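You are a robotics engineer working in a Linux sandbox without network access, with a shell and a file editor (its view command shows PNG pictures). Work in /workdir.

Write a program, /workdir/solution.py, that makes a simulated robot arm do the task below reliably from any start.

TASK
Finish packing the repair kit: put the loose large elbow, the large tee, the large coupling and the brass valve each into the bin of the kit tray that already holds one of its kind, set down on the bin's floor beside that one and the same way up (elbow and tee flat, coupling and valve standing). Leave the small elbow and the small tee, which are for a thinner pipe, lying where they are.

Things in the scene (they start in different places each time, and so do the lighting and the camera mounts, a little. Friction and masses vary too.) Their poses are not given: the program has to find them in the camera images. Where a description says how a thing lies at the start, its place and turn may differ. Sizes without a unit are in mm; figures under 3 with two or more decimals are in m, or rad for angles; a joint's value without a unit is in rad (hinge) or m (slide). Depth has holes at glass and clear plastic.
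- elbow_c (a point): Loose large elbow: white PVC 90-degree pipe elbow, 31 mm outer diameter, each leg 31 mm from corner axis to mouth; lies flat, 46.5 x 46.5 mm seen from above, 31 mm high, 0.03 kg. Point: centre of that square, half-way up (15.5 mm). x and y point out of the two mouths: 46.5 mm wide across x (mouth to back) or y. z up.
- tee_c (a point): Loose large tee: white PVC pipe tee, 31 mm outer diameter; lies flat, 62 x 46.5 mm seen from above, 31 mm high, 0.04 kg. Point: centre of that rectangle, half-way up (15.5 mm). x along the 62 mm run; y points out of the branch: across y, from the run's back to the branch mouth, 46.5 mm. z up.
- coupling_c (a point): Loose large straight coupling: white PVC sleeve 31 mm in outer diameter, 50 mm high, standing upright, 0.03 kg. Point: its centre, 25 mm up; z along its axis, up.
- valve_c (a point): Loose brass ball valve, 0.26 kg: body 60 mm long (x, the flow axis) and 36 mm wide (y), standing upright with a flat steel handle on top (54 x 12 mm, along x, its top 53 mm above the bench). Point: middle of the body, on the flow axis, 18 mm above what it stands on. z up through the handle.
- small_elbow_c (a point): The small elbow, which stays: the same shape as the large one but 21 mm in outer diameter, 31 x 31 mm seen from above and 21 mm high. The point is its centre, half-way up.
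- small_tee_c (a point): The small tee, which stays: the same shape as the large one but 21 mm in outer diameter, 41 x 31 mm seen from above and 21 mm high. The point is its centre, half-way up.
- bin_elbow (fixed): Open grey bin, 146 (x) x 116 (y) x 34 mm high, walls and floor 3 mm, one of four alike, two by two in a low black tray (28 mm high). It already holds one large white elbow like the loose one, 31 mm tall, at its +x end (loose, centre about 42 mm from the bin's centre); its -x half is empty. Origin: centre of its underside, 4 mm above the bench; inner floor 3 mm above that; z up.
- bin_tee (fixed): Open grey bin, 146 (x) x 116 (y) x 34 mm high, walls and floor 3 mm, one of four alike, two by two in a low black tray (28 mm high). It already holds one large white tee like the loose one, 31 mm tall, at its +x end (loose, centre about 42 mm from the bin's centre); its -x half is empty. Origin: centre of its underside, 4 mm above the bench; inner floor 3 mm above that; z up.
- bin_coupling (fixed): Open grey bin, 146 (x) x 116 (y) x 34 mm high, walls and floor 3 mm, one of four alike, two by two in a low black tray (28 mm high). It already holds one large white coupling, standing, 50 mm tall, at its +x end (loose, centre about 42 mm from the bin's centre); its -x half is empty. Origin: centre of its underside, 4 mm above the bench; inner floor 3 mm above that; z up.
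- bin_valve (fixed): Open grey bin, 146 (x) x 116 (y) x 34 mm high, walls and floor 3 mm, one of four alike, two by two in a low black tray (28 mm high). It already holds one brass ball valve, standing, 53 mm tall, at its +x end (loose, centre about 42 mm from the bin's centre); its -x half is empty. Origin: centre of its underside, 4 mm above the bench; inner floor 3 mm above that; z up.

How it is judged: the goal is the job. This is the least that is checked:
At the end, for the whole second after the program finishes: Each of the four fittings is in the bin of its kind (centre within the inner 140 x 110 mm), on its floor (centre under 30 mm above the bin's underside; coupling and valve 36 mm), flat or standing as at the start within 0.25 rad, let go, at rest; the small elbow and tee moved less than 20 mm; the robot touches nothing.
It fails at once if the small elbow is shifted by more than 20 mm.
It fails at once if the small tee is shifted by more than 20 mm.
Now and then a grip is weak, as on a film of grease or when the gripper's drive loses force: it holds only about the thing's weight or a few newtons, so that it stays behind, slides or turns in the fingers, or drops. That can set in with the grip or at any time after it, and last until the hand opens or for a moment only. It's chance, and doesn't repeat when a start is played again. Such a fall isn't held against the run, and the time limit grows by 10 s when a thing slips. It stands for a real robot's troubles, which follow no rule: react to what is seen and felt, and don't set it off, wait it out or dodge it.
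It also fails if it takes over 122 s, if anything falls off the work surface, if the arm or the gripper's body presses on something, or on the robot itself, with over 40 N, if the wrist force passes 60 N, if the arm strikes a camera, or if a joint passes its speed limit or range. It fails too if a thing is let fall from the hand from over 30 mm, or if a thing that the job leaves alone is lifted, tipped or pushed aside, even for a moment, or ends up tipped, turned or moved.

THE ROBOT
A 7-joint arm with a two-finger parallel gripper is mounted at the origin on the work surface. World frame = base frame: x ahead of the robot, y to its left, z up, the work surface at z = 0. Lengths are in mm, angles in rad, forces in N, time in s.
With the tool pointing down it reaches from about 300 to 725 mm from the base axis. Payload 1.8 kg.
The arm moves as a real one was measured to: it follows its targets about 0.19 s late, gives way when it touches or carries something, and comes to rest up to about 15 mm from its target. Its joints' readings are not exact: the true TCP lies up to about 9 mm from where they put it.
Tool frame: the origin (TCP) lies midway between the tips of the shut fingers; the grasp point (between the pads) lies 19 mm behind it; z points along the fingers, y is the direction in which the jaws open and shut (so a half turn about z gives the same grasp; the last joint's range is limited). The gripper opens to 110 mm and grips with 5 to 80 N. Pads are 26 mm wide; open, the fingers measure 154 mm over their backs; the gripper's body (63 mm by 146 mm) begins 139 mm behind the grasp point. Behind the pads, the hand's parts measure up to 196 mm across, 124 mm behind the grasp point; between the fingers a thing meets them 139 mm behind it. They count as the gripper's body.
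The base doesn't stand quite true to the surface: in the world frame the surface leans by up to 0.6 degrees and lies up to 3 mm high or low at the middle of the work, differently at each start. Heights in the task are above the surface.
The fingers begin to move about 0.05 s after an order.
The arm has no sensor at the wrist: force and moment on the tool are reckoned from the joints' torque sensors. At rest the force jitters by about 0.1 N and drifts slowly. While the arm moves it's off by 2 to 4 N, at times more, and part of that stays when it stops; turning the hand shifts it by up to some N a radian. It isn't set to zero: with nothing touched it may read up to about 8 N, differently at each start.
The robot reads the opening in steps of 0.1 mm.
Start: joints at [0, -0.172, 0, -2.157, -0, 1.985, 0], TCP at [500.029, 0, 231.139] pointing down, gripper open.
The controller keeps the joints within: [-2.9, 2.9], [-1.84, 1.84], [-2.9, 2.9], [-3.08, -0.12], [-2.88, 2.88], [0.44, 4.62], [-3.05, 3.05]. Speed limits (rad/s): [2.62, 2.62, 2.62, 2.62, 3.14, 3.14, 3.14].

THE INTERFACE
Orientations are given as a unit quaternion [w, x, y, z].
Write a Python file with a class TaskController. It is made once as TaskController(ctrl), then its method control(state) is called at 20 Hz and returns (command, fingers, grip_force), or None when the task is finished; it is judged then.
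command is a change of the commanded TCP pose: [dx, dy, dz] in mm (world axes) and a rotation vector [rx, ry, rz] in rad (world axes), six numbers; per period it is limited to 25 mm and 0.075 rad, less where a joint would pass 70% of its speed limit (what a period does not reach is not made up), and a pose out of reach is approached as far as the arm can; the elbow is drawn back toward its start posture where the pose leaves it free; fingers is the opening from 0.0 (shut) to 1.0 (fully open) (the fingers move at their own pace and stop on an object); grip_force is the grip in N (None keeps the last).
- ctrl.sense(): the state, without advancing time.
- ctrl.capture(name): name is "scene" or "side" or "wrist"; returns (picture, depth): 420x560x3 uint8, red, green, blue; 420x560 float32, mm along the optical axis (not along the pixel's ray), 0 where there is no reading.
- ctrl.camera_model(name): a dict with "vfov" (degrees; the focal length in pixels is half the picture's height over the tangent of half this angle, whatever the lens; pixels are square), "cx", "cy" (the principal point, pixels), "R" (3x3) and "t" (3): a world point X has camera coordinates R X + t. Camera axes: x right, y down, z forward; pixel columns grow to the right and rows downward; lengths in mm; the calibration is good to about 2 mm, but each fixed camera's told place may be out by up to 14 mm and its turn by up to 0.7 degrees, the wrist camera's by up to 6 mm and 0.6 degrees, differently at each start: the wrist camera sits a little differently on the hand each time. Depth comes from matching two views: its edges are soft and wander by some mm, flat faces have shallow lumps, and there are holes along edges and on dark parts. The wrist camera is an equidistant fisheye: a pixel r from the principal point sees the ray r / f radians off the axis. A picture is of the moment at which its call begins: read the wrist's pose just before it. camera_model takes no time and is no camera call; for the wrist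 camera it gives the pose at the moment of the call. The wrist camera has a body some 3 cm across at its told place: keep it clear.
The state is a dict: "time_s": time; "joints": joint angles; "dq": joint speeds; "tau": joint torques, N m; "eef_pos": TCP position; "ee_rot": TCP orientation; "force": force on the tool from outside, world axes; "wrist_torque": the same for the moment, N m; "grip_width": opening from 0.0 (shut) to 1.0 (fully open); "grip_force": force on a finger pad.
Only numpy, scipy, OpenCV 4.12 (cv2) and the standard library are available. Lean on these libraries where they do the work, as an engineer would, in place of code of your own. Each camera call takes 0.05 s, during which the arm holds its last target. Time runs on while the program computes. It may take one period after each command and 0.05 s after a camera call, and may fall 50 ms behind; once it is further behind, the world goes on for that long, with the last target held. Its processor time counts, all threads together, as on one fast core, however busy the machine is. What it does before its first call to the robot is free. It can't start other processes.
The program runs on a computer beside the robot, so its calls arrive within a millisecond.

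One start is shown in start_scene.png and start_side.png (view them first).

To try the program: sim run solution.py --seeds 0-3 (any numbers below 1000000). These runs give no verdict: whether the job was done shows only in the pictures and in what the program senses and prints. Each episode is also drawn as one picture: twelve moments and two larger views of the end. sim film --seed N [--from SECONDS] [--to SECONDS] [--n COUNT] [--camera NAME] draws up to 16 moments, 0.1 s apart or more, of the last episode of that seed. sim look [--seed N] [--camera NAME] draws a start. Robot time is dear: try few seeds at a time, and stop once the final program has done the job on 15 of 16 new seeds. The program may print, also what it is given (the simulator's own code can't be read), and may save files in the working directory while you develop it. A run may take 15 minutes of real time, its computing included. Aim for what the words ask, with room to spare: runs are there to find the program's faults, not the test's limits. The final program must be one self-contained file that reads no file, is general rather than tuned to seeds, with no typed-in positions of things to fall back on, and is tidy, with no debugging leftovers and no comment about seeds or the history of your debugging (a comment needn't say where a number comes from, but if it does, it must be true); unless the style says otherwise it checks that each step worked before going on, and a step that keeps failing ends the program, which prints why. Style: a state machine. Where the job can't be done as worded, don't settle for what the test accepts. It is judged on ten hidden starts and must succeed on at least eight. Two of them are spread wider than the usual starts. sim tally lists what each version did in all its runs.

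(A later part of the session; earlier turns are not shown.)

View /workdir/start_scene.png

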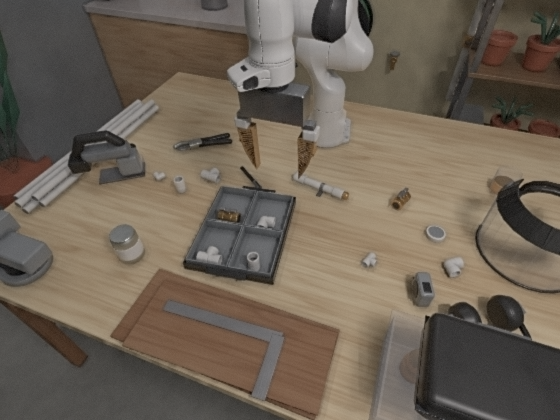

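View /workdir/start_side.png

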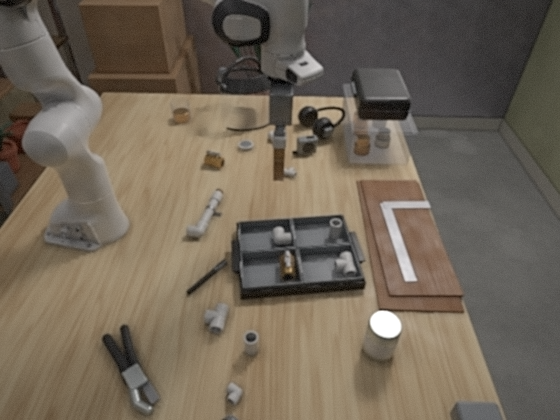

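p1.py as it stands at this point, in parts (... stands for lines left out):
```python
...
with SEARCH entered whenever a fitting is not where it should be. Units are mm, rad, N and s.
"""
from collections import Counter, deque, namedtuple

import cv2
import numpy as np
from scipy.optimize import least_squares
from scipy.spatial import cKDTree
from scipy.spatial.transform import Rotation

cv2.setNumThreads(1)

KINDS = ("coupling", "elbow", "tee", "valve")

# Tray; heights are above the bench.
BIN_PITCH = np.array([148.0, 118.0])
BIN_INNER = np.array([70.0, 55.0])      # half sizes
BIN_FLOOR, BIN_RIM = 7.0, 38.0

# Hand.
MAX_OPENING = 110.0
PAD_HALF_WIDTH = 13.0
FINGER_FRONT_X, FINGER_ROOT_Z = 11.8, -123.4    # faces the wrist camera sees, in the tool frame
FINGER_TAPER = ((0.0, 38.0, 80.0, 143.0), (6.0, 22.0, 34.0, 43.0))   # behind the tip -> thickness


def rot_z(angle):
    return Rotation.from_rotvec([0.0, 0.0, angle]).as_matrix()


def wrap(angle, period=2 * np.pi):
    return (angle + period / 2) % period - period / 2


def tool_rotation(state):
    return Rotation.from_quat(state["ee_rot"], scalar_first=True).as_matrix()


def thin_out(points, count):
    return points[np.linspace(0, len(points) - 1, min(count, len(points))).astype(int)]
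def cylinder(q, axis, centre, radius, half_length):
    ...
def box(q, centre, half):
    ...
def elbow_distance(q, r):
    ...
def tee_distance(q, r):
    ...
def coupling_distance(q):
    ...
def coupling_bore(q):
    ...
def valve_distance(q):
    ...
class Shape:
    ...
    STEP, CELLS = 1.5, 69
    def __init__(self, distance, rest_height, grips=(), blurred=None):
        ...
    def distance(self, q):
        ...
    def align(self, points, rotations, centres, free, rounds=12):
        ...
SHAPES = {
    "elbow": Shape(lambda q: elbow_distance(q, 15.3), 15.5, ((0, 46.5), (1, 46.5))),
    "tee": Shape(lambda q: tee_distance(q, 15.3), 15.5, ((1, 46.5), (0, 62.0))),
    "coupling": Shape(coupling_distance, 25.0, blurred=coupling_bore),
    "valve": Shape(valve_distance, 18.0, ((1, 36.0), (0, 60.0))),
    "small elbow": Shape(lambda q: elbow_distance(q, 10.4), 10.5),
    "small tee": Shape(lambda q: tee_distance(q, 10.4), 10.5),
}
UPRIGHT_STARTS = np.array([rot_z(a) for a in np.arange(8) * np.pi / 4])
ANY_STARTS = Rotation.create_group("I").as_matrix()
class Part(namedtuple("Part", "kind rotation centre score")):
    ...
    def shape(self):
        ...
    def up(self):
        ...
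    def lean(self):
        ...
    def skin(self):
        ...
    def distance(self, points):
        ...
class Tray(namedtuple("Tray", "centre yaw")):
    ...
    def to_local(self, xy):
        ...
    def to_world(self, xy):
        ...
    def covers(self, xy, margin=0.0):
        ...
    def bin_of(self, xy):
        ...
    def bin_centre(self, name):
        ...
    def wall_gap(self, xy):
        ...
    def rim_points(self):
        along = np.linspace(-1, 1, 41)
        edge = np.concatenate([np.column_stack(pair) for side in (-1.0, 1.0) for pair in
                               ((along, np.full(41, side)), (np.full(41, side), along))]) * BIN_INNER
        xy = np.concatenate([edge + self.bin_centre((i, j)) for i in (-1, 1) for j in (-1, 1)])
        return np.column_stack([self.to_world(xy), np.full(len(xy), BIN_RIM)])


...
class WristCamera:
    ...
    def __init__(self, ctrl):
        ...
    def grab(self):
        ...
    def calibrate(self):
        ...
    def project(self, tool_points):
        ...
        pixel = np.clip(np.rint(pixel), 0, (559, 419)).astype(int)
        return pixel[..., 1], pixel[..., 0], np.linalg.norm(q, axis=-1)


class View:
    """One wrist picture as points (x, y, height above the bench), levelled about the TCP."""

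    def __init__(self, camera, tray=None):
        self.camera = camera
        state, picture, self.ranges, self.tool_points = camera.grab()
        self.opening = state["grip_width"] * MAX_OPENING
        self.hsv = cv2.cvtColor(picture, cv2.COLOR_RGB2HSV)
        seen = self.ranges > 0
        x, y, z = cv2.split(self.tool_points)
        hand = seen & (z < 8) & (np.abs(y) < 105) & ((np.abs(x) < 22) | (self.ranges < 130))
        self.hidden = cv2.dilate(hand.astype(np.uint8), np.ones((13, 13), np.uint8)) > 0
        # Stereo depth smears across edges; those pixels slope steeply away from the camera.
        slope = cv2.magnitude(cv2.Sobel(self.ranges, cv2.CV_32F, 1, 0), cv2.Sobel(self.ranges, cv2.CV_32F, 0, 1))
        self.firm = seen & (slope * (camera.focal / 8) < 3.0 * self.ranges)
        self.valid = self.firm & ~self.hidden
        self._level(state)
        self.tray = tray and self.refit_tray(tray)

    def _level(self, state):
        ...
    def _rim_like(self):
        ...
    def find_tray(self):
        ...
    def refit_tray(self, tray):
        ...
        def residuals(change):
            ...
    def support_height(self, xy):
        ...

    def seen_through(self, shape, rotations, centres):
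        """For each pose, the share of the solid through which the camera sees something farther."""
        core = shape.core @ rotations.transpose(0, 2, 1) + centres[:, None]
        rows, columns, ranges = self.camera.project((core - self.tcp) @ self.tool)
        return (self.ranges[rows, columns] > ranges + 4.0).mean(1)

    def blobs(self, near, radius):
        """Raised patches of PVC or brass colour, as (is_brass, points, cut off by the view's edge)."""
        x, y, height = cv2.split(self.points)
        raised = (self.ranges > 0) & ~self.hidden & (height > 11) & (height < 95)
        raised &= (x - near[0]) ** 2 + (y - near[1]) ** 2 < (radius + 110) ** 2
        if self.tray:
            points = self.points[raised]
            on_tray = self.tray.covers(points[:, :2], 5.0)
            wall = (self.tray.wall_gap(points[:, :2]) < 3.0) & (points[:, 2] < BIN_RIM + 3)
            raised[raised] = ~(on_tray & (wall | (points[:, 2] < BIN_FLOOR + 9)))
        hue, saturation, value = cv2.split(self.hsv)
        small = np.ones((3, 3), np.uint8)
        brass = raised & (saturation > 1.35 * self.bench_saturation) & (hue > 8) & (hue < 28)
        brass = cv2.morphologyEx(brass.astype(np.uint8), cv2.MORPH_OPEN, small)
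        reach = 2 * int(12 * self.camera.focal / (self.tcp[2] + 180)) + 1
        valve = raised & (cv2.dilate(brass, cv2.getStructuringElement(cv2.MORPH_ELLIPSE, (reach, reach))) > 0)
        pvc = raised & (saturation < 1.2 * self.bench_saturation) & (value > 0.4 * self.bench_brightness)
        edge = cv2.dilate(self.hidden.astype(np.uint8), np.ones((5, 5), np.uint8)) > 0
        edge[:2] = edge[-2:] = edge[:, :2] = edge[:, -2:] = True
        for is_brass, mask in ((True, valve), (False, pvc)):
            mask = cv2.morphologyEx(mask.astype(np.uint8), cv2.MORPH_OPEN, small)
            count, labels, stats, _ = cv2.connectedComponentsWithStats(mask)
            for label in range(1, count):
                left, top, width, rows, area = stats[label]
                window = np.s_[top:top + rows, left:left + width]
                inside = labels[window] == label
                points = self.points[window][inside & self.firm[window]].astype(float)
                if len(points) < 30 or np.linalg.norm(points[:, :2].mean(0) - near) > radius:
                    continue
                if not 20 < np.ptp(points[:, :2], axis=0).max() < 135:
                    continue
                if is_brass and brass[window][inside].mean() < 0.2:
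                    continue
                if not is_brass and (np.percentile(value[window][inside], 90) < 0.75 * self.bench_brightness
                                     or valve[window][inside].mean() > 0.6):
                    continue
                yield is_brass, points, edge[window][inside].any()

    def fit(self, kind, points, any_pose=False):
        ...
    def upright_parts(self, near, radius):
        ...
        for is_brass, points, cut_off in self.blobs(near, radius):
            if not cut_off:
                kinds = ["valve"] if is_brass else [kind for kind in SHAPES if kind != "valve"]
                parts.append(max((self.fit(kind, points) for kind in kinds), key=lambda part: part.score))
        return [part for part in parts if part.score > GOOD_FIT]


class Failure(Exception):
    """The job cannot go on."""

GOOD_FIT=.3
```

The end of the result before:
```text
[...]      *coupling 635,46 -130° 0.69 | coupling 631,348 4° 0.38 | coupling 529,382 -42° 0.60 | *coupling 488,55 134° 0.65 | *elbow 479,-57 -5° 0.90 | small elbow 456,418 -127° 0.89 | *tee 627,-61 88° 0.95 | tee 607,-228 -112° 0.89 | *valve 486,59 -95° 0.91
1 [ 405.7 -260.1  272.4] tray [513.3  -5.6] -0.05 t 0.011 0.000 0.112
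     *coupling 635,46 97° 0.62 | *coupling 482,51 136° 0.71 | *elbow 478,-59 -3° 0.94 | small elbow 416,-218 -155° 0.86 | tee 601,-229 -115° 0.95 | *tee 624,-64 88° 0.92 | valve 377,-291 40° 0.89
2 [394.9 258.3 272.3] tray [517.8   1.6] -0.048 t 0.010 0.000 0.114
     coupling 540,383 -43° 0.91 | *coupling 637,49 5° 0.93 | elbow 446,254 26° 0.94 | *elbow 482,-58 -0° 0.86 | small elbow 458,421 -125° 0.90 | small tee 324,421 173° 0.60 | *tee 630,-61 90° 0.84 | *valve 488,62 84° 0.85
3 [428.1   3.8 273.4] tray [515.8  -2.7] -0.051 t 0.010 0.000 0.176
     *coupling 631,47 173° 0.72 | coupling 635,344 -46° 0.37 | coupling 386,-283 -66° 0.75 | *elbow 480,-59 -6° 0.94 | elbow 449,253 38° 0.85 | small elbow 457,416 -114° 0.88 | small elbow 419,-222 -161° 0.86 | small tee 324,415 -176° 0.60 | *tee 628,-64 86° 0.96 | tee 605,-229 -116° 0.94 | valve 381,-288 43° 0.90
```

```bash
cd /workdir; python3 - <<'E'
s=open('p1.py').read()
s=s[:s.index('    def blobs(self')]
s=s.replace('''def rot_z(angle):''','''GOOD_FIT, FAIR_FIT = 0.7, 0.55      # scores that pick a fitting out of the clutter / find it again


class Failure(Exception):
    """The job cannot go on."""


def rot_z(angle):''').replace('thickness\n\n\nGOOD','thickness\n\nGOOD')
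s=s.replace('''def __init__(self, camera, tray=None):''','''def __init__(self, camera, tray=None, holding=False):''')
s=s.replace('''        self.hidden = cv2.dilate''','''        if holding:
            hand |= seen & (z < 30) & (np.abs(x) < 45) & (np.abs(y) < self.opening / 2 + 5)
        self.hidden = cv2.dilate''')
s+='''    def blobs(self, brass_wanted, near, radius):
        """Points of each raised patch of brass, or else of PVC, that is in full view."""
        x, y, height = cv2.split(self.points)
        raised = (self.ranges > 0) & ~self.hidden & (height > 11) & (height < 105)
        raised &= (x - near[0]) ** 2 + (y - near[1]) ** 2 < (radius + 140) ** 2
        if self.tray:
            points = self.points[raised]
            wall = (self.tray.wall_gap(points[:, :2]) < 3.0) & (points[:, 2] < BIN_RIM + 3)
            raised[raised] = ~(self.tray.covers(points[:, :2], 5.0) & (wall | (points[:, 2] < BIN_FLOOR + 9)))
        hue, saturation, value = cv2.split(self.hsv)
        speck = np.ones((3, 3), np.uint8)
        brass = raised & (saturation > 1.35 * self.bench_saturation) & (hue > 8) & (hue < 28)
        brass = cv2.morphologyEx(brass.astype(np.uint8), cv2.MORPH_OPEN, speck)
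        if brass_wanted:        # with the steel handle beside the brass
            reach = 2 * int(12 * self.camera.focal / (self.tcp[2] + 180)) + 1
            mask = raised & (cv2.dilate(brass, cv2.getStructuringElement(cv2.MORPH_ELLIPSE, (reach, reach))) > 0)
        else:
            mask = raised & (saturation < 1.2 * self.bench_saturation) & (value > 0.42 * self.bench_brightness)
        edge = cv2.dilate(self.hidden.astype(np.uint8), speck) > 0
        edge[[0, -1]] = edge[:, [0, -1]] = True
        mask = cv2.morphologyEx(mask.astype(np.uint8), cv2.MORPH_OPEN, speck)
        count, labels, stats, _ = cv2.connectedComponentsWithStats(mask)
        for label in range(1, count):
            left, top, columns, rows, _ = stats[label]
            window = np.s_[top:top + rows, left:left + columns]
            inside = labels[window] == label
            points = self.points[window][inside & self.firm[window]].astype(float)
            if len(points) < 30 or edge[window][inside].sum() > 8:
                continue
            if brass_wanted:
                colour_fits = brass[window][inside].mean() > 0.2
            else:
                colour_fits = np.percentile(value[window][inside], 90) > 0.72 * self.bench_brightness
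            if colour_fits and np.linalg.norm(points[:, :2] - near, axis=1).min() < radius:
                yield points

    def fit(self, kind, points, any_pose=False):
        """The pose in which a fitting of this kind explains the points best."""
        shape, points = SHAPES[kind], thin_out(points, 160)
        middle = points.mean(0)
        support = self.support_height(middle[:2])
        if any_pose:
            starts, free, height = ANY_STARTS, (1, 1, 1, 1, 1, 1), max(middle[2] - 13, support + 15)
        else:
            starts, free, height = UPRIGHT_STARTS, (1, 1, 0, 0, 0, 1), support + shape.rest_height
        centres = np.tile([middle[0], middle[1], height], (len(starts), 1))
        rotations, centres, explained = shape.align(points, starts, centres, free, 18 if any_pose else 12)
        lowest = (rotations[:, 2] @ shape.skin.T).min(1) + centres[:, 2]
        scores = explained - 1.5 * self.seen_through(shape, rotations, centres)
        scores -= 0.03 * np.maximum(support - 2 - lowest, 0)
        best = scores.argmax()
        return Part(kind, rotations[best], centres[best], scores[best])

    def upright_parts(self):
        """All fittings, the small ones too, that are in full view and the right way up."""
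        parts = []
        for brass in (True, False):
            kinds = [kind for kind in SHAPES if (kind == "valve") == brass]
            for points in self.blobs(brass, self.tcp[:2], 480):
                if 20 < np.ptp(points[:, :2], axis=0).max() < 90:
                    part = best_scored(self.fit(kind, points) for kind in kinds)
                    if part.score > GOOD_FIT and all(np.linalg.norm(part.centre - p.centre) > 30 for p in parts):
                        parts.append(part)
        return parts

    def held_part(self, expected):
        """The fitting between the fingers in the tool frame, or None if it is not there."""
        x, y, z = cv2.split(self.tool_points)
        between = self.firm & (np.abs(y) < self.opening / 2 - 3) & (np.abs(x) < 45) & (z > -75) & (z < 40)
        between &= self.points[..., 2] > 12
        if between.sum() < 60:
            return None
        shape, points = expected.shape, thin_out(self.tool_points[between].astype(float), 200)
        turns = Rotation.from_rotvec(np.outer(np.linspace(-1.5, 1.5, 7), (0, 1, 0))).as_matrix()
        starts = np.concatenate([turns @ expected.rotation] * 2)
        centres = expected.centre + np.repeat([(0, 0, 0), (0, 0, 14)], len(turns), 0)
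        slid = shape.align(points, expected.rotation[None], expected.centre[None], (1, 1, 1, 0, 0, 0))
        turned = shape.align(points, starts, centres, (1, 1, 1, 0, 1, 0))
        rotations, centres, explained = (np.concatenate(pair) for pair in zip(slid, turned))
        scores = explained - 1.5 * self.seen_through(shape, self.tool @ rotations, centres @ self.tool.T + self.tcp)
        scores[1:] -= 0.1       # believe in a turn only on clear evidence
        best = scores.argmax()
        return Part(expected.kind, rotations[best], centres[best], scores[best])


class HeightMap:
    """What stands on the bench, as the highest point seen in each cell."""
    STEP, ORIGIN, SIZE = 2.0, np.array([-100.0, -800.0]), (550, 800)

    def __init__(self, heights=None):
        self.heights = np.zeros(self.SIZE, np.float32) if heights is None else heights.copy()
        self.seen = np.zeros(self.SIZE, bool)

    def cells(self, xy):
        index = np.clip(((xy - self.ORIGIN) / self.STEP).astype(int), 0, np.array(self.SIZE) - 1)
        return index[..., 0], index[..., 1]

    def at(self, xy):
        return self.heights[self.cells(xy)]

    def add_view(self, view):
        points = view.points[view.valid]
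        in_range = np.linalg.norm(points[:, :2] - view.tcp[:2], axis=1) < 420
        points = points[in_range & (np.linalg.norm(points[:, :2], axis=1) > 170) & (points[:, 2] > -10)]
        fresh = np.full(self.SIZE, -1, np.float32)
        np.maximum.at(fresh, self.cells(points[:, :2]), np.maximum(points[:, 2], 0))
        fresh = np.where(fresh < 0, cv2.dilate(fresh, np.ones((3, 3), np.uint8)), fresh)
        self.heights = np.where(fresh < 0, self.heights, fresh)
        self.seen |= fresh >= 0

    def outline(self, part, margin):
        mask = np.zeros(self.SIZE, np.uint8)
        mask[self.cells(part.skin()[:, :2])] = 1
        mask = cv2.morphologyEx(mask, cv2.MORPH_CLOSE, disc(3))
        return cv2.dilate(mask, disc(margin / self.STEP)) > 0

    def erase(self, part, margin):
        self.heights[self.outline(part, margin)] = 0

    def with_walls(self, tray):
        """A copy with the bin walls, which depth rounds off, drawn at their true height."""
        result = HeightMap(self.heights)
        np.maximum.at(result.heights, self.cells(tray.rim_points()[:, :2]), BIN_RIM)
        return result

    def grown(self, radius):
        """A copy in which everything is wider by the radius."""
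        coarse = self.heights.reshape(self.SIZE[0] // 2, 2, self.SIZE[1] // 2, 2).max((1, 3))
        return HeightMap(cv2.dilate(coarse, disc(radius / self.STEP / 2)).repeat(2, 0).repeat(2, 1))

    def clearance(self, bodies, floor):
        """For each set of points, the least sideways gap to what stands as high or higher.

        This is also the gap kept while coming straight down. Things up to `floor` don't count.
        """
        levels = floor + np.array([4.5, 9, 14, 19, 24, 29, 35, 42, 50, 60, 75, 95, 120, 150, 190])
        rows, columns = self.cells(bodies[..., :2])
        top, left = max(rows.min() - 20, 0), max(columns.min() - 20, 0)
        window = self.heights[top:rows.max() + 21, left:columns.max() + 21]
        gaps = np.array([cv2.distanceTransform((window < level).astype(np.uint8), cv2.DIST_L2, 5) for level in levels])
        level = np.clip(np.searchsorted(levels, bodies[..., 2] - 1.0) - 1, 0, None)
        return np.minimum(gaps[level, rows - top, columns - left].min(-1), 20) * self.STEP


# ---------------------------------------------------------------------------------------- moving

class Arm:
    """Moves the hand through poses (x, y, z, yaw, pitch), with the jaws always level.

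    The arm is soft and rests away from its target, so the difference between where it should be
    by now and where it is gets added to the command. Motions are generators of commands.
    """
    LAG = np.array([0.0, 0.05, 0.2, 0.3, 0.25, 0.15, 0.05])    # weights of the latest commands
    GAIN = np.array([0.3, 0.3, 0.3, 0.15, 0.15, 0.15])

    def __init__(self, state):
        self.state = state
        self.pose = self.measured()[:5]
        self.command = self.measured()
        self.sent = deque([self.command] * len(self.LAG), len(self.LAG))
        self.offset = np.zeros(6)
        self.forces = deque([state["force"]] * 3, 3)
        self.opening, self.grip_force = MAX_OPENING, 30.0

    def update(self, state):
        periods = round((state["time_s"] - self.state["time_s"]) / PERIOD)
        self.sent.extendleft([self.command] * (periods - 1))
        self.forces.append(state["force"])
        self.state = state

    def measured(self):
        """Position, yaw, pitch and roll as the joints report them."""
        angles = Rotation.from_matrix(tool_rotation(self.state) @ TOOL_DOWN).as_euler("ZYX")
        position = np.asarray(self.state["eef_pos"], float)
        angles[0] = azimuth(position) + wrap(angles[0] - azimuth(position))
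        return np.concatenate([position, angles])

    @property
    def width(self):
        return self.state["grip_width"] * MAX_OPENING

    @property
    def force(self):
        return np.median(self.forces, 0)

    def tick(self, pose=None, correct=True):
        """The command for one period."""
        if pose is not None:
            self.pose = np.array(pose, float)
        if correct:
            self.offset += self.GAIN * (self.LAG @ np.array(self.sent) - self.measured() - self.offset)
        step = np.append(self.pose, 0.0) + self.offset - self.command
        step *= min(1.0, 24.0 / max(np.linalg.norm(step[:3]), 1e-9), 0.07 / max(np.linalg.norm(step[3:]), 1e-9))
        before, self.command = self.command, self.command + step
        self.sent.appendleft(self.command)
        turn = Rotation.from_euler("ZYX", self.command[3:]) * Rotation.from_euler("ZYX", before[3:]).inv()
        return [*step[:3], *turn.as_rotvec()], self.opening / MAX_OPENING, self.grip_force

    def wait(self, seconds, correct=True):
        for _ in range(round(seconds / PERIOD)):
            yield self.tick(correct=correct)

    def move(self, goal, speed, via=None, abort=None):
        """Glide to the goal, bending toward `via`. Returns False if `abort()` cut the move short."""
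        start, goal = self.pose, np.array(goal, float)
        middle = (start + goal) / 2
        if via is not None:
            middle[:2] = via
        length = np.linalg.norm((middle - start)[:3]) + np.linalg.norm((goal - middle)[:3])
        seconds = max(1.5 * length / speed, np.sqrt(length / 150), 1.5 * np.linalg.norm((goal - start)[3:]) / 1.1)
        for u in np.linspace(0, 1, max(int(seconds / PERIOD), 2) + 1)[1:]:
            if abort and abort():
                return False
            s = u * u * (3 - 2 * u)
            yield self.tick((1 - s) ** 2 * start + 2 * s * (1 - s) * middle + s * s * goal)
        return True

    def settle(self, tolerance, timeout=1.5, abort=None):
        """Wait for the hand to come to rest at its pose. Returns whether it is near it."""
        for _ in range(round(timeout / PERIOD)):
            if abort and abort():
                return False
            before = self.measured()
            yield self.tick()
            error, motion = self.measured()[:5] - self.pose, self.measured() - before
            if (np.linalg.norm(error[:3]) < tolerance and np.abs(error[3:]).max() < 0.04
                    and np.linalg.norm(motion[:3]) < 0.3 * tolerance and np.abs(motion[3:]).max() < 0.004):
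                return True
        return np.linalg.norm(error[:3]) < tolerance + 6

    def at_height(self, z):
        return np.array([*self.pose[:2], z, *self.pose[3:]])

    def lower(self, z, slow_from, force_limit):
        """Go straight down to z, slowly at the end. Returns True if something stopped the hand."""
        readings = [self.force[2]]
        offsets = deque([self.offset.copy()], 5)
        for _ in range(200):
            above = self.measured()[2] - z
            if self.force[2] - np.median(readings[-16:]) > force_limit or self.force[2] - readings[0] > 2 * force_limit:
                self.offset = offsets[0]
                yield self.tick(self.at_height(self.measured()[2]), correct=False)
                return True
            if self.pose[2] <= z and above < 1.0:
                return False
            readings.append(self.force[2])
            offsets.append(self.offset.copy())
            speed = np.clip(25 + 4 * (self.pose[2] - slow_from), 25, min(70, 10 * len(readings) + 5))
            yield self.tick(self.at_height(max(self.pose[2] - speed * PERIOD, z)))
        return True

    def set_fingers(self, opening, speed):
        """Move the fingers gently while the arm holds still."""
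        start = self.width
        for self.opening in np.linspace(start, opening, int(abs(opening - start) / speed / PERIOD) + 2)[1:]:
            yield self.tick(correct=False)


# -------------------------------------------------------------------------------------- planning

def hand_rotation(yaw, pitch):
    return Rotation.from_euler("ZY", [yaw, pitch]).as_matrix() @ TOOL_DOWN


def hand_outline(opening):
    """Points on the fingers, the gap between them, the gripper's body and the wrist."""
    points = [(x, y, 0.0) for x in (-PAD_HALF_WIDTH, 0, PAD_HALF_WIDTH) for y in np.linspace(-1, 1, 9) * opening / 2]
    for behind in (0, 7, 14, 21, 28, 35, 43, 52, 65, 80, 100, 120, 143):
        thickness = np.interp(behind, *FINGER_TAPER)
        section = [(x, thickness) for x in np.linspace(-1, 1, 5) * PAD_HALF_WIDTH]
        section += [(x, y) for x in (-PAD_HALF_WIDTH, PAD_HALF_WIDTH) for y in (0, thickness / 2)]
        points += [(x, side * (opening / 2 + y), -behind) for x, y in section for side in (-1, 1)]
    points += [(x, y, -155) for x in (-35, 0, 35) for y in np.linspace(-78, 78, 9)]
    points += [(x, y, z) for x in (-60, 0, 90) for y in (-50, 0, 50) for z in (-205, -280, -350)]
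    return np.array(points)


def reachable(position, yaw, pitch):
    """Whether the wrist stays in the arm's comfortable range for this hand pose."""
    wrist = position - WRIST_TO_TCP * hand_rotation(yaw, pitch)[:, 2]
    radius = np.linalg.norm(wrist[:2])
    return radius > 245 and np.hypot(radius - 70, wrist[2] - 333) < 690 and abs(yaw - azimuth(position)) < 2.3


def yaw_near(yaw, position):
    return azimuth(position) + wrap(yaw - azimuth(position))


def righting_turn(up, yaw):
    """The change of pitch that brings the axis `up` as near to vertical as it can get."""
    return -np.arctan2(up @ rot_z(yaw)[:, 0], up[2])


def jaw_options(part):
    """(yaw of the hand, width between the jaws, slope of the gripped axis) for each way to grip."""
    if part.kind != "coupling":
        axes = [(part.rotation[:, axis], width) for axis, width in part.shape.grips]
    elif part.lean < UPRIGHT:
        axes = [(rot_z(angle)[:, 0], 31.0) for angle in np.arange(12) * np.pi / 12]
    else:
        axes = [(np.cross(part.up, (0, 0, 1)), 31.0)]
    return [(yaw_near(azimuth(axis) + quarter, part.centre), width, abs(axis[2]))
            for axis, width in axes if abs(axis[2]) < 0.75 for quarter in (-np.pi / 2, np.pi / 2)]


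def plan_grasp(part, obstacles, support, preferred_yaw):
    """The roomiest grasp; a fallen fitting is taken at a slant from which it can be righted."""
    floor = max(support, min(part.skin()[:, 2].min() - 3, support + 10))
    options, bodies = [], []
    for yaw, width, slope in jaw_options(part):
        turn = righting_turn(part.up, yaw) if part.lean > UPRIGHT else 0.0
        for pitch in -np.sign(turn) * np.array([0.0, 0.3, 0.6, 0.8]) if turn else [0.0]:
            final_pitch = np.clip(pitch + turn, -MAX_PITCH, MAX_PITCH)
            depth = min(15.0, *((height - TIP_CLEARANCE - PAD_HALF_WIDTH * abs(np.sin(angle))) / np.cos(angle)
                                for height, angle in ((part.centre[2] - floor, pitch),
                                                      (part.shape.rest_height, final_pitch))))
            rotation = hand_rotation(yaw, pitch)
            position = part.centre + max(depth, 2.0) * rotation[:, 2]
            if not reachable(position, yaw, pitch):
                continue
            cost = (1.5 * abs(yaw - preferred_yaw) + 1.0 * abs(yaw - azimuth(position)) ** 2 + 25 * slope
                    + 25 * abs(pitch + turn - final_pitch) + 3 * (pitch ** 2 + final_pitch ** 2) + 6 * (width > 55))
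            for play in (4.0, 6.0, 9.0, 12.0):
                options.append((np.array([*position, yaw, pitch]), width, play, cost))
                bodies.append(hand_outline(width + 2 * play) @ rotation.T + position)
    if not options:
        return None
    gaps = obstacles.clearance(np.array(bodies), floor)
    return best_scored(Grasp(pose, width, width + 2 * play, gap,
                             2.5 * min(gap, play + 2, 10) + 0.3 * min(gap, 20) + 0.3 * play - 30 * (gap < 1) - cost)
                       for (pose, width, play, cost), gap in zip(options, gaps))


def plan_placing(held, width, spots, yaws, pitch, obstacles, floor, current_yaw):
    """The best hand pose for setting the held fitting down on one of the (xy, cost) spots."""
    body = np.concatenate([hand_outline(width + 2 * RELEASE_PLAY), held.skin()[:200]])
    options, bodies = [], []
    for yaw in yaws:
        rotation = hand_rotation(yaw, pitch)
        turned, centre = body @ rotation.T, rotation @ held.centre
        height = floor - min((held.skin() @ rotation[2]).min(), turned[:, 2].min())
        for xy, cost in spots:
            position = np.array([*(xy - centre[:2]), height])
            heading = yaw_near(yaw, position)
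            if reachable(position, heading, pitch):
                cost += 1.5 * abs(heading - current_yaw) + abs(heading - azimuth(position)) ** 2
                options.append((np.array([*position, heading, pitch]), cost))
                bodies.append(turned + position)
    if not options:
        return None
    gaps = obstacles.clearance(np.array(bodies), floor)
    return best_scored(Placing(pose, floor, gap, 2 * min(gap, 8) + min(gap, 16) - cost)
                       for (pose, cost), gap in zip(options, gaps))


def plan_route(start, goal, obstacles, radius):
    """A via point for a curve that passes over as little as it can, and the height to clear."""
    grown = obstacles.grown(radius).heights
    needed = HeightMap(np.maximum(grown, obstacles.grown(105).heights - 70))
    s = np.linspace(0, 1, 60)[:, None]
    chord = goal - start
    routes = []
    for bend in (0.0, -0.2, 0.2, -0.45, 0.45):
        via = start + chord / 2 + bend * np.array([-chord[1], chord[0]])
        path = (1 - s) ** 2 * start + 2 * s * (1 - s) * via + s * s * goal
        reach = np.linalg.norm(path, axis=1)
        overreach = max(reach.max() - max(reach[0], reach[-1], 660), min(reach[0], reach[-1], 330) - reach.min(), 0)
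        length = np.linalg.norm(np.diff(path, axis=0), axis=1).sum()
        heights = needed.at(path)
        cost = length * (1 + 1.5 * (heights > 14).mean()) + 5 * heights.max() + 100 * overreach
        routes.append((cost, bend, via, heights.max()))
    return min(routes)[2:]


# --------------------------------------------------------------------------------- state machine

class TaskController:
    """Each state is a generator method that yields commands and returns the next state."""

    def __init__(self, ctrl):
        self.arm = Arm(ctrl.sense())
        self.camera = WristCamera(ctrl)
        self.map = HeightMap()
        self.clutter = None         # the things that stay, as they stood at the start
        self.bench_z = 0.0          # the bench in the arm's coordinates, near the hand
        self.tray = None
        self.twins = {}             # kind -> the fitting that the tray held from the start
        self.parts = {}             # kind -> the fitting to be packed, as last seen
        self.packed = set()
        self.attempts = Counter()
        self.kind = None            # the fitting being worked on
        self.grip = None            # its planned grasp
        self.held = None            # its pose in the tool frame
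        self.held_width = None
        self.placing = None         # where it is to be set down
        self.commands = self.run()

    def control(self, state):
        self.arm.update(state)
        return next(self.commands, None)

    def run(self):
        state = self.survey
        try:
            while state:
                state = yield from state()
        except Failure as failure:
            print(f"Stopped in state {state.__name__}: {failure}")

    def report(self, message):
        print(f"{self.arm.state['time_s']:6.1f} s  {self.kind}: {message}")

    # States

    def survey(self):
        """Find the tray, which bin holds what, and the four loose fittings."""
        if not any(self.camera.calibrate() for _ in range(3)):
            raise Failure("the wrist camera does not show the fingers")
        for position in (None, *SURVEY_POSITIONS):
            if position:
                yield from self.arm.move([*position, SURVEY_HEIGHT, 0.0, 0.0], TRAVEL_SPEED)
                yield from self.arm.settle(6.0)
            view = self.look()
            self.tray = self.tray or view.find_tray()
            if not self.tray:
                continue
            for part in view.upright_parts():
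                known = self.twins if self.tray.covers(part.centre[:2]) else self.parts
                if part.kind in KINDS and (part.kind not in known or part.score > known[part.kind].score):
                    known[part.kind] = part
            bins = {self.tray.bin_of(twin.centre[:2]) for twin in self.twins.values()}
            if len(bins) == len(self.parts) == len(KINDS) and min(p.score for p in self.parts.values()) > 0.8:
                break
        if not self.tray:
            raise Failure("the tray was not found")
        if len(bins) < len(KINDS) or len(self.parts) < len(KINDS):
            raise Failure(f"found only {sorted(self.parts)} loose and {sorted(self.twins)} in {len(bins)} bins")
        clutter = HeightMap(self.map.heights)
        for part in self.parts.values():
            clutter.erase(part, 14)
        self.clutter = clutter.grown(4)
        return self.select

    def select(self):
        """Take next the nearest fitting that leaves the fingers room."""
        yield self.arm.tick()
        waiting = [kind for kind in KINDS if kind not in self.packed]
        if not waiting:
            return self.finish

        def cost(kind):
            grip = self.plan_grip(kind)
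            distance = np.linalg.norm(self.parts[kind].centre[:2] - self.arm.pose[:2])
            return distance + 200 * max(8 - (grip.gap if grip else 0), 0)

        self.kind = min(waiting, key=cost)
        return self.approach

    def approach(self):
        """Hover over the fitting, turned as for the grasp, and measure it from there."""
        self.attempts[self.kind] += 1
        if self.attempts[self.kind] > MAX_ATTEMPTS:
            raise Failure(f"the {self.kind} is still not packed after {MAX_ATTEMPTS} attempts")
        for _ in range(2):
            xy, grip = self.parts[self.kind].centre[:2], self.plan_grip(self.kind)
            yield from self.travel(xy, grip.pose[3] if grip else azimuth(xy), HOVER_HEIGHT)
            if not self.locate(self.look(), xy, 45):
                self.report("not where it was seen last")
                return self.search
            self.grip = self.plan_grip(self.kind, self.arm.pose[3])
            if self.grip and abs(self.grip.pose[3] - self.arm.pose[3]) < 0.6:
                break
        if not self.grip or self.grip.gap < 1:
            raise Failure(f"the {self.kind} is out of reach or leaves the fingers no room")
        return self.grasp

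    def grasp(self):
        """Go down around the fitting, close, lift, and check that it came along."""
        arm, part, pose = self.arm, self.parts[self.kind], self.on_bench(self.grip.pose)
        hover_z = arm.pose[2]
        arm.opening, arm.grip_force = self.grip.opening, GRIP_FORCE
        if self.grip.pose[4] or np.linalg.norm(pose[:2] - arm.pose[:2]) > 15 or abs(pose[3] - arm.pose[3]) > 0.3:
            yield from arm.move([*pose[:2], hover_z, *pose[3:]], CARRY_SPEED)
        yield from arm.move([*pose[:2], self.bench_z + part.skin()[:, 2].max() + 14, *pose[3:]], CARRY_SPEED)
        aligned = yield from arm.settle(1.5)
        if not aligned or (yield from arm.lower(pose[2], pose[2] + 4, 6.0)) and arm.measured()[2] > pose[2] + 5:
            self.report("the fingers did not get down around it")
            yield from self.rise(hover_z)
            return self.approach
        yield from arm.set_fingers(self.grip.width - 6, 60)
        arm.opening = 0.0
        yield from arm.wait(0.3, correct=False)
        if abs(arm.width - self.grip.width) > 9:
            self.report(f"the fingers closed to {arm.width:.0f} mm, not {self.grip.width:.0f} mm")
            yield from arm.set_fingers(self.grip.opening, 80)
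            yield from self.rise(hover_z)
            return self.approach
        tool = tool_rotation(arm.state)
        centre = (part.centre + (0, 0, self.bench_z) - arm.measured()[:3]) @ tool * (1, 0, 1)
        self.held, self.held_width = Part(self.kind, tool.T @ part.rotation, centre, part.score), arm.width
        self.map.erase(part, 10)
        yield from arm.move(arm.at_height(pose[2] + LIFT), 90, abort=self.grip_lost)
        yield from arm.settle(5.0, abort=self.grip_lost)
        return self.check_grip(self.carry)

    def carry(self):
        """Take the fitting to its bin, or to a free place if it has to be righted there first."""
        self.placing = self.plan_in_bin() or self.plan_on_bench()
        if not (yield from self.convey(self.placing)):
            return self.check_grip(self.set_aside)
        return self.check_grip(self.set_down, self.set_down)

    def set_aside(self):
        """Put a fitting that is slipping down nearby, to take hold of it anew."""
        self.placing = self.plan_on_bench()
        if not (yield from self.convey(self.placing)):
            return self.check_grip(self.set_down, self.set_down)
        return self.set_down

    def set_down(self):
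        """Lower the fitting until it is felt to stand, let go and back out."""
        arm = self.arm
        if self.placing.floor:
            self.placing = self.plan_in_bin()
            if not self.placing:
                return self.set_aside
        pose = self.on_bench(self.placing.pose)
        yield from arm.move([*pose[:2], arm.pose[2], *pose[3:]], CARRY_SPEED)
        yield from arm.settle(2.0)
        touched = yield from arm.lower(pose[2] - 7, pose[2] + 6, 3.5)
        height = arm.measured()[2] - pose[2]
        if touched and height > 22 and not self.grip_lost():
            self.report(f"met something {height:.0f} mm above where it should stand")
            self.attempts[self.kind] += 1
            if self.attempts[self.kind] > MAX_ATTEMPTS:
                raise Failure(f"the {self.kind} cannot be set down")
            yield from self.rise(arm.pose[2] + 20)
            return self.check_grip(self.set_down, self.set_down)
        tool = tool_rotation(arm.state)
        centre = tool @ self.held.centre + arm.measured()[:3] - (0, 0, self.bench_z)
        self.parts[self.kind] = Part(self.kind, tool @ self.held.rotation, centre, self.held.score)
        yield from arm.wait(0.1, correct=False)
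        yield from arm.set_fingers(self.held_width + 2 * RELEASE_PLAY, 60)
        yield from arm.wait(0.15, correct=False)
        self.held = None
        yield from self.rise(self.bench_z + HOVER_HEIGHT)
        return self.inspect

    def inspect(self):
        """See whether the fitting stands in its bin."""
        xy = self.parts[self.kind].centre[:2]
        yield from self.travel(xy, self.arm.pose[3], HOVER_HEIGHT)
        if not self.locate(self.look(), xy, 70):
            self.report("not where it was set down")
            return self.search
        return self.judge()

    def search(self):
        """Look for a fitting that got away: around the hand first, then all over the bench."""
        self.held = None
        self.map.erase(self.parts[self.kind], 10)
        yield from self.arm.set_fingers(min(self.arm.width + 14, MAX_OPENING), 80)
        yield from self.rise(self.bench_z + HOVER_HEIGHT + 20)
        here = self.arm.pose[:2]
        for radius, yaw, height in ((-40, 0.0, 190), (-110, 0.3, 230)):
            xy = here * np.clip(np.linalg.norm(here) + radius, 320, 620) / np.linalg.norm(here)
            yield from self.travel(xy, azimuth(xy) + yaw, height)
            if self.locate(self.look(), here, 350):
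                return self.judge()
        for position in sorted(SURVEY_POSITIONS, key=lambda xy: np.linalg.norm(xy - here)):
            yield from self.travel(np.array(position), 0.0, SURVEY_HEIGHT)
            if self.locate(self.look(), self.arm.pose[:2], 480):
                return self.judge()
        raise Failure(f"the {self.kind} was lost and not found again")

    def finish(self):
        """Look over the whole tray once more."""
        xy = self.tray.centre * (1 - 85 / np.linalg.norm(self.tray.centre))
        yield from self.travel(xy, azimuth(xy), 220)
        view = self.look()
        for self.kind in KINDS:
            if self.locate(view, self.parts[self.kind].centre[:2], 45) and not self.is_packed(self.kind):
                self.report("is no longer as it was set down")
                self.packed.remove(self.kind)
                return self.approach
        print("All four fittings are packed.")
        return None

    # Checks

    def look(self):
        view = View(self.camera, self.tray, holding=self.held is not None)
        self.bench_z, self.tray = view.bench_z, view.tray
        self.map.add_view(view)
        return view

    def locate(self, view, near, radius):
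        """Find the current fitting, in whatever pose, among what is not known to be something else."""
        found = []
        others = [part for kind, part in self.parts.items() if kind != self.kind]
        for points in view.blobs(self.kind == "valve", near, radius):
            unknown = points[:, 2] > self.clutter.at(points[:, :2]) + 5
            for other in others:
                unknown &= (np.linalg.norm(points - other.centre, axis=1) > 50) | (other.distance(points) > 6)
            if unknown.sum() < max(30, 0.25 * len(points)):
                continue
            part = view.fit(self.kind, points[unknown])
            if part.score < 0.88:
                fallen = view.fit(self.kind, points[unknown], any_pose=True)
                part = fallen if fallen.score > part.score + 0.1 else part
            if part.score > FAIR_FIT and np.linalg.norm(part.centre[:2] - near) < radius:
                found.append(part)
        if found:
            self.parts[self.kind] = best_scored(found)
        return bool(found)

    def is_packed(self, kind):
        part = self.parts[kind]
        return (self.tray.bin_of(part.centre[:2]) == self.tray.bin_of(self.twins[kind].centre[:2])
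                and part.lean < 0.2 and part.centre[2] < BIN_FLOOR + part.shape.rest_height + 5)

    def judge(self):
        """The next state, now that the current fitting has been seen lying free."""
        if not self.is_packed(self.kind):
            self.report(f"not packed yet, leaning {self.parts[self.kind].lean:.2f} rad")
            return self.approach
        self.report("packed")
        self.packed.add(self.kind)
        return self.select

    def grip_lost(self):
        return self.arm.width < self.held_width - 6

    def check_grip(self, if_firm, if_slipped=None):
        """The next state, according to how the fitting now sits between the fingers."""
        held = None if self.arm.width < 20 else self.look().held_part(self.held)
        if held is None:
            self.report("slipped out of the fingers")
            return self.search
        shift = np.linalg.norm(held.centre - self.held.centre)
        turn = Rotation.from_matrix(held.rotation @ self.held.rotation.T).magnitude()
        if shift < 8 and turn < UPRIGHT and not self.grip_lost():
            return if_firm
        self.report(f"slid {shift:.0f} mm and turned {turn:.2f} rad in the fingers")
        self.held, self.held_width = held, self.arm.width
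        return if_slipped or self.set_aside

    # Plans

    def on_bench(self, pose):
        return pose + (0, 0, self.bench_z, 0, 0)

    def plan_grip(self, kind, yaw=None):
        part = self.parts[kind]
        obstacles = HeightMap(self.map.heights)
        obstacles.erase(part, 6)
        support = BIN_FLOOR if self.tray.covers(part.centre[:2]) else 0.0
        return plan_grasp(part, obstacles.with_walls(self.tray), support, self.arm.pose[3] if yaw is None else yaw)

    def righting_pitch(self):
        """The hand's pitch at which the held fitting is the right way up."""
        up = self.held._replace(rotation=hand_rotation(0.0, self.arm.pose[4]) @ self.held.rotation).up
        pitch = self.arm.pose[4] + righting_turn(up, 0.0)
        if self.kind != "valve":
            pitch = wrap(pitch, np.pi)
        return 0.0 if abs(pitch) < 0.12 else pitch

    def plan_in_bin(self):
        """A place in the empty half of the fitting's bin, or None if it cannot be set down there."""
        pitch = self.righting_pitch()
        if abs(pitch) > MAX_PITCH + 0.15:
            return None
        twin = self.twins[self.kind].centre[:2]
        middle = self.tray.bin_centre(self.tray.bin_of(twin))
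        away = -np.sign((self.tray.to_local(twin) - middle)[0])
        spots = [(self.tray.to_world(middle + (away * x, y)), 0.1 * np.hypot(x - 25, y))
                 for x in range(10, 41, 5) for y in (-24, -12, -4, 0, 4, 12, 24)]
        placing = plan_placing(self.held, self.held_width, spots, self.tray.yaw + np.arange(4) * np.pi / 2, pitch,
                               self.map.with_walls(self.tray), BIN_FLOOR, self.arm.pose[3])
        return placing if placing and placing.gap > 3.5 else None

    def plan_on_bench(self):
        """A free place near the hand. A fitting that cannot be righted in one go is left on a side."""
        pitch = self.righting_pitch()
        if abs(pitch) > MAX_PITCH + 0.15:
            pitch = wrap(pitch, np.pi / 2)
        obstacles = self.map.with_walls(self.tray)
        here = self.arm.pose[:2]
        grid = here + np.stack(np.meshgrid(*[np.arange(-400, 401, 20)] * 2), -1).reshape(-1, 2)
        reach = np.linalg.norm(grid, axis=1)
        grid = grid[(reach > 330) & (reach < 680) & (grid[:, 0] > 250) & self.map.seen[self.map.cells(grid)]]
        grid = grid[obstacles.grown(48).at(grid) < 4.5]
        costs = 0.08 * np.linalg.norm(grid - here, axis=1) + 6 * (obstacles.grown(70).at(grid) > 4.5)
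        spots = [(grid[i], costs[i]) for i in costs.argsort()[:40]]
        placing = plan_placing(self.held, self.held_width, spots, self.arm.pose[3] + np.arange(8) * np.pi / 4, pitch,
                               obstacles, 0.0, self.arm.pose[3])
        if not placing or placing.gap < 3.5:
            raise Failure(f"there is no free place to set the {self.kind} down")
        return placing

    # Motions

    def rise(self, z):
        """Go straight up, starting slowly so that the hand does not stray sideways."""
        speed = 15.0
        while self.arm.pose[2] < z:
            speed = min(speed * 1.25, 200.0, 40 + 8 * (z - self.arm.pose[2]))
            yield self.arm.tick(self.arm.at_height(min(self.arm.pose[2] + speed * PERIOD, z)))
        yield from self.arm.wait(0.15)

    def travel(self, xy, yaw, height):
        """Bring the open, empty hand above a point, over everything on the way."""
        arm = self.arm
        via, top = plan_route(arm.pose[:2], xy, self.map, 75)
        safe_z = self.bench_z + top + 25
        if arm.pose[2] < safe_z - 5:
            yield from arm.move(arm.at_height(safe_z), TRAVEL_SPEED)
        arm.opening = MAX_OPENING
        goal = [*xy, max(safe_z, self.bench_z + height), yaw_near(yaw, xy), 0.0]
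        yield from arm.move(goal, TRAVEL_SPEED, via)
        yield from arm.wait(0.2)
        if not (yield from arm.settle(4.0)):
            raise Failure("the arm does not get to where it is sent")

    def convey(self, placing):
        """Carry the held fitting, low but clear of everything, to above its place."""
        arm, pose = self.arm, placing.pose
        via, top = plan_route(arm.pose[:2], pose[:2], self.map.with_walls(self.tray), 46)
        hang = max(pose[2] - placing.floor, -(self.held.skin() @ hand_rotation(0.0, arm.pose[4])[2]).min())
        z = self.bench_z + top + hang + (CARRY_CLEARANCE if pose[4] == arm.pose[4] else 2 * CARRY_CLEARANCE)
        if z > arm.pose[2]:
            yield from arm.move(arm.at_height(z), CARRY_SPEED, abort=self.grip_lost)
        yield from arm.move([*pose[:2], z, *pose[3:]], CARRY_SPEED, via, abort=self.grip_lost)
        yield from arm.settle(3.0, abort=self.grip_lost)
        return not self.grip_lost()
'''
s=s.replace('''FINGER_FRONT_X, FINGER''','''TOOL_DOWN = np.diag([1.0, -1.0, -1.0])
WRIST_TO_TCP = 366.0
FINGER_FRONT_X, FINGER''')
s=s.replace('''GOOD_FIT, FAIR_FIT =''','''# Motion.
PERIOD = 0.05
TRAVEL_SPEED, CARRY_SPEED = 380.0, 220.0
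SURVEY_HEIGHT, HOVER_HEIGHT = 290.0, 95.0
SURVEY_POSITIONS = ((350, -290), (350, 290), (470, 360), (440, 0), (470, -360), (250, -330), (340, 0), (250, 330))
LIFT, CARRY_CLEARANCE = 30.0, 18.0
TIP_CLEARANCE = 4.0         # fingertips above the bench when gripping
RELEASE_PLAY = 7.0          # each finger's retreat on letting go
GRIP_FORCE = 35.0
MAX_PITCH = 0.85
UPRIGHT = 0.3               # a fitting leaning less than this rights itself when set down
MAX_ATTEMPTS = 6

GOOD_FIT, FAIR_FIT =''')
s=s.replace('''class Failure(Exception):''','''Grasp = namedtuple("Grasp", "pose width opening gap score")
Placing = namedtuple("Placing", "pose floor gap score")


class Failure(Exception):''').replace('again\n\n\nGrasp','again\n\nGrasp')
s=s.replace('''def tool_rotation''','''def azimuth(vector):
    return np.arctan2(vector[1], vector[0])


def disc(radius):
    return cv2.getStructuringElement(cv2.MORPH_ELLIPSE, (2 * round(radius) + 1,) * 2)


def best_scored(candidates):
    return max(candidates, key=lambda candidate: candidate.score)


def tool_rotation''').replace("from scipy.spatial import cKDTree\n","")
s=s.replace("along = np.linspace(-1, 1, 41)","along, one = np.linspace(-1, 1, 71), np.ones(71)").replace("((along, np.full(41, side)), (np.full(41, side), along))]) * BIN_INNER","((along, side * one), (side * one, along))]) * (BIN_INNER + 1)")
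open('solution.py','w').write(s)
E
cat > devtail.py <<'E'

# ---- development wrapper
import pickle as _pk, os as _os, time as _t
np.set_printoptions(precision=2,suppress=True,linewidth=200)
_Base=TaskController
class _Rec:
    def __init__(s,c): s.c=c; s.shots=[]
    def sense(s): return s.c.sense()
    def camera_model(s,n): return s.c.camera_model(n)
    def capture(s,n):
        st=s.c.sense(); m=s.c.camera_model(n); im,d=s.c.capture(n); s.shots.append(dict(name=n,st=st,m=m,im=im,d=d)); return im,d
_hp=View.held_part
def _held(s,e):
    r=_hp(s,e)
    if r: print('         held',r.centre-e.centre,'turn %.2f'%Rotation.from_matrix(r.rotation@e.rotation.T).magnitude(),'score %.2f'%r.score,'w %.1f'%s.opening)
    return r
View.held_part=_held
class TaskController(_Base):
    def __init__(s,ctrl):
        s.rec=_Rec(ctrl); s.log=[]; s.sname=''; s.events=[]; super().__init__(s.rec); s.id='%05d'%(int.from_bytes(_os.urandom(3),'big')%100000); print('ID',s.id)
    def run(s):
        state=s.survey
        try:
            while state:
                s.sname=state.__name__
                if s.sname=='grasp': print('%6.1f   grasp'%s.arm.state['time_s'],s.kind,s.grip.pose,'open %.0f gap %.0f'%(s.grip.opening,s.grip.gap),'fit %.2f'%s.parts[s.kind].score)
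                state=yield from state()
                if s.sname=='set_down' and s.placing: print('%6.1f   placed'%s.arm.state['time_s'],s.placing.pose,'gap %.0f'%s.placing.gap)
                if s.sname=='inspect':
                    p=s.parts[s.kind]; l=s.tray.to_local(p.centre[:2]); print('         in bin at',l-np.sign(l)*BIN_PITCH/2,'z %.1f lean %.2f fit %.2f'%(p.centre[2],p.lean,p.score))
        except Failure as f: print('Stopped',s.sname,f)
        except Exception:
            import traceback; print(traceback.format_exc())
    def control(s,st):
        r=super().control(st); s.log.append(dict(st=st,pose=s.arm.pose.copy(),meas=s.arm.measured(),off=s.arm.offset.copy(),state=s.sname,kind=s.kind,held=s.held is not None,bench=s.bench_z,op=s.arm.opening))
        if r is None or (st['time_s']>119 and not s.events):
            s.events.append(1); _pk.dump(dict(shots=s.rec.shots,log=s.log),open('data/r%s.pkl'%s.id,'wb'))
        return r
E
cat > go.sh <<'E'
cd /workdir; cat solution.py devtail.py $2 > dev.py; sim run dev.py --seeds $1
E
python3 - <<'E'
import numpy as np
q=[0,-0.172,0,-2.157,0,1.985,0]
a=[0,0,0,82.5,-82.5,0,88];d=[333,0,316,0,384,0,0];al=np.array([0,-1,1,1,-1,1,1])*np.pi/2
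T=np.eye(4)
for i in range(7):
    c,s,ca,sa=np.cos(q[i]),np.sin(q[i]),np.cos(al[i]),np.sin(al[i])
    T=T@np.array([[c,-s,0,a[i]],[s*ca,c*ca,-sa,-sa*d[i]],[s*sa,c*sa,ca,ca*d[i]],[0,0,0,1]])
print(T[:3,3],T[2,3]-231.139)
E
time bash go.sh 1
```

```text
[ 4.99929146e+02 -3.86967350e-14  5.79435887e+02] 348.29688713968767
seed 1: ran (77.77 s, 1.27 s of it while the program computed)
  peaks (forces smoothed over 0.04 s; joint_speed as a share of its limit): {'wrist_N': 8.89, 'joint_speed': 0.34}
  printed:
    ID 92147
      15.4   grasp elbow [494.51 271.08   4.     0.91   0.  ] open 70 gap 40 fit 0.97
             held [ 0.34 -0.38  0.49] turn 0.00 score 0.98 w 43.8
             held [ 0.15 -0.47  0.45] turn 0.00 score 0.98 w 43.8
      24.3   placed [493.11 269.27   0.73   0.91   0.  ] gap 40
      25.3 s  elbow: not packed yet, leaning 0.00 rad
             in bin at [ 67.27 202.34] z 15.5 lean 0.00 fit 0.97
      25.7   grasp elbow [496.3  271.17   4.     0.86   0.  ] open 70 gap 40 fit 0.97
             held [ 1.18 -0.2   0.32] turn 0.00 score 0.98 w 44.9
             held [ 1.29 -0.46  0.32] turn 0.00 score 0.97 w 44.9
      34.5   placed [494.68 269.28   0.67   0.86   0.  ] gap 40
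      35.5 s  elbow: not packed yet, leaning 0.00 rad
             in bin at [ 70.35 202.37] z 15.5 lean 0.00 fit 0.97
      36.0   grasp elbow [500.46 272.47   4.     0.78   0.  ] open 70 gap 40 fit 0.97
             held [ 0.05 -0.73  0.39] turn 0.00 score 0.97 w 42.8
             held [ 0.09 -0.77  0.35] turn 0.00 score 0.98 w 42.8
      44.6   placed [498.59 270.61   0.32   0.78   0.  ] gap 40
      45.6 s  elbow: not packed yet, leaning 0.00 rad
             in bin at [ 72.37 202.67] z 15.5 lean 0.00 fit 0.97
      46.0   grasp elbow [502.58 272.4    4.     0.76   0.  ] open 70 gap 40 fit 0.97
             held [ 0.29 -0.87  0.34] turn 0.00 score 0.98 w 42.8
             held [ 0.26 -0.81  0.37] turn 0.00 score 0.97 w 42.8
      54.8   placed [500.72 270.63   0.33   0.76   0.  ] gap 40
      55.8 s  elbow: not packed yet, leaning 0.00 rad
             in bin at [-72.64 203.27] z 15.5 lean 0.00 fit 0.97
      56.2   grasp elbow [504.76 272.91   4.     0.76   0.  ] open 70 gap 40 fit 0.97
             held [ 0.14 -0.75  0.31] turn 0.00 score 0.97 w 42.8
             held [ 0.54 -0.62  0.42] turn 0.00 score 0.98 w 42.8
      64.9   placed [503.11 271.33   0.37   0.76   0.  ] gap 40
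      65.9 s  elbow: not packed yet, leaning 0.00 rad
             in bin at [-72.8  203.01] z 15.5 lean 0.00 fit 0.96
      66.3   grasp elbow [507.32 273.05   4.     0.77   0.  ] open 70 gap 40 fit 0.97
             held [ 0.   -0.4   0.41] turn 0.00 score 0.98 w 42.9
             held [ 0.09 -0.5   0.36] turn 0.00 score 0.97 w 42.9
      75.3   placed [505.22 271.01   0.28   0.77   0.  ] gap 40
      76.3 s  elbow: not packed yet, leaning 0.00 rad
             in bin at [-69.16 202.46] z 15.5 lean 0.00 fit 0.97
    Stopped approach the elbow is still not packed after 6 attempts
seed 1 drawn, picture: /workdir/pics/film_9_1.png
1 run

real	1m34.925s
user	0m0.024s
sys	0m0.012s
```

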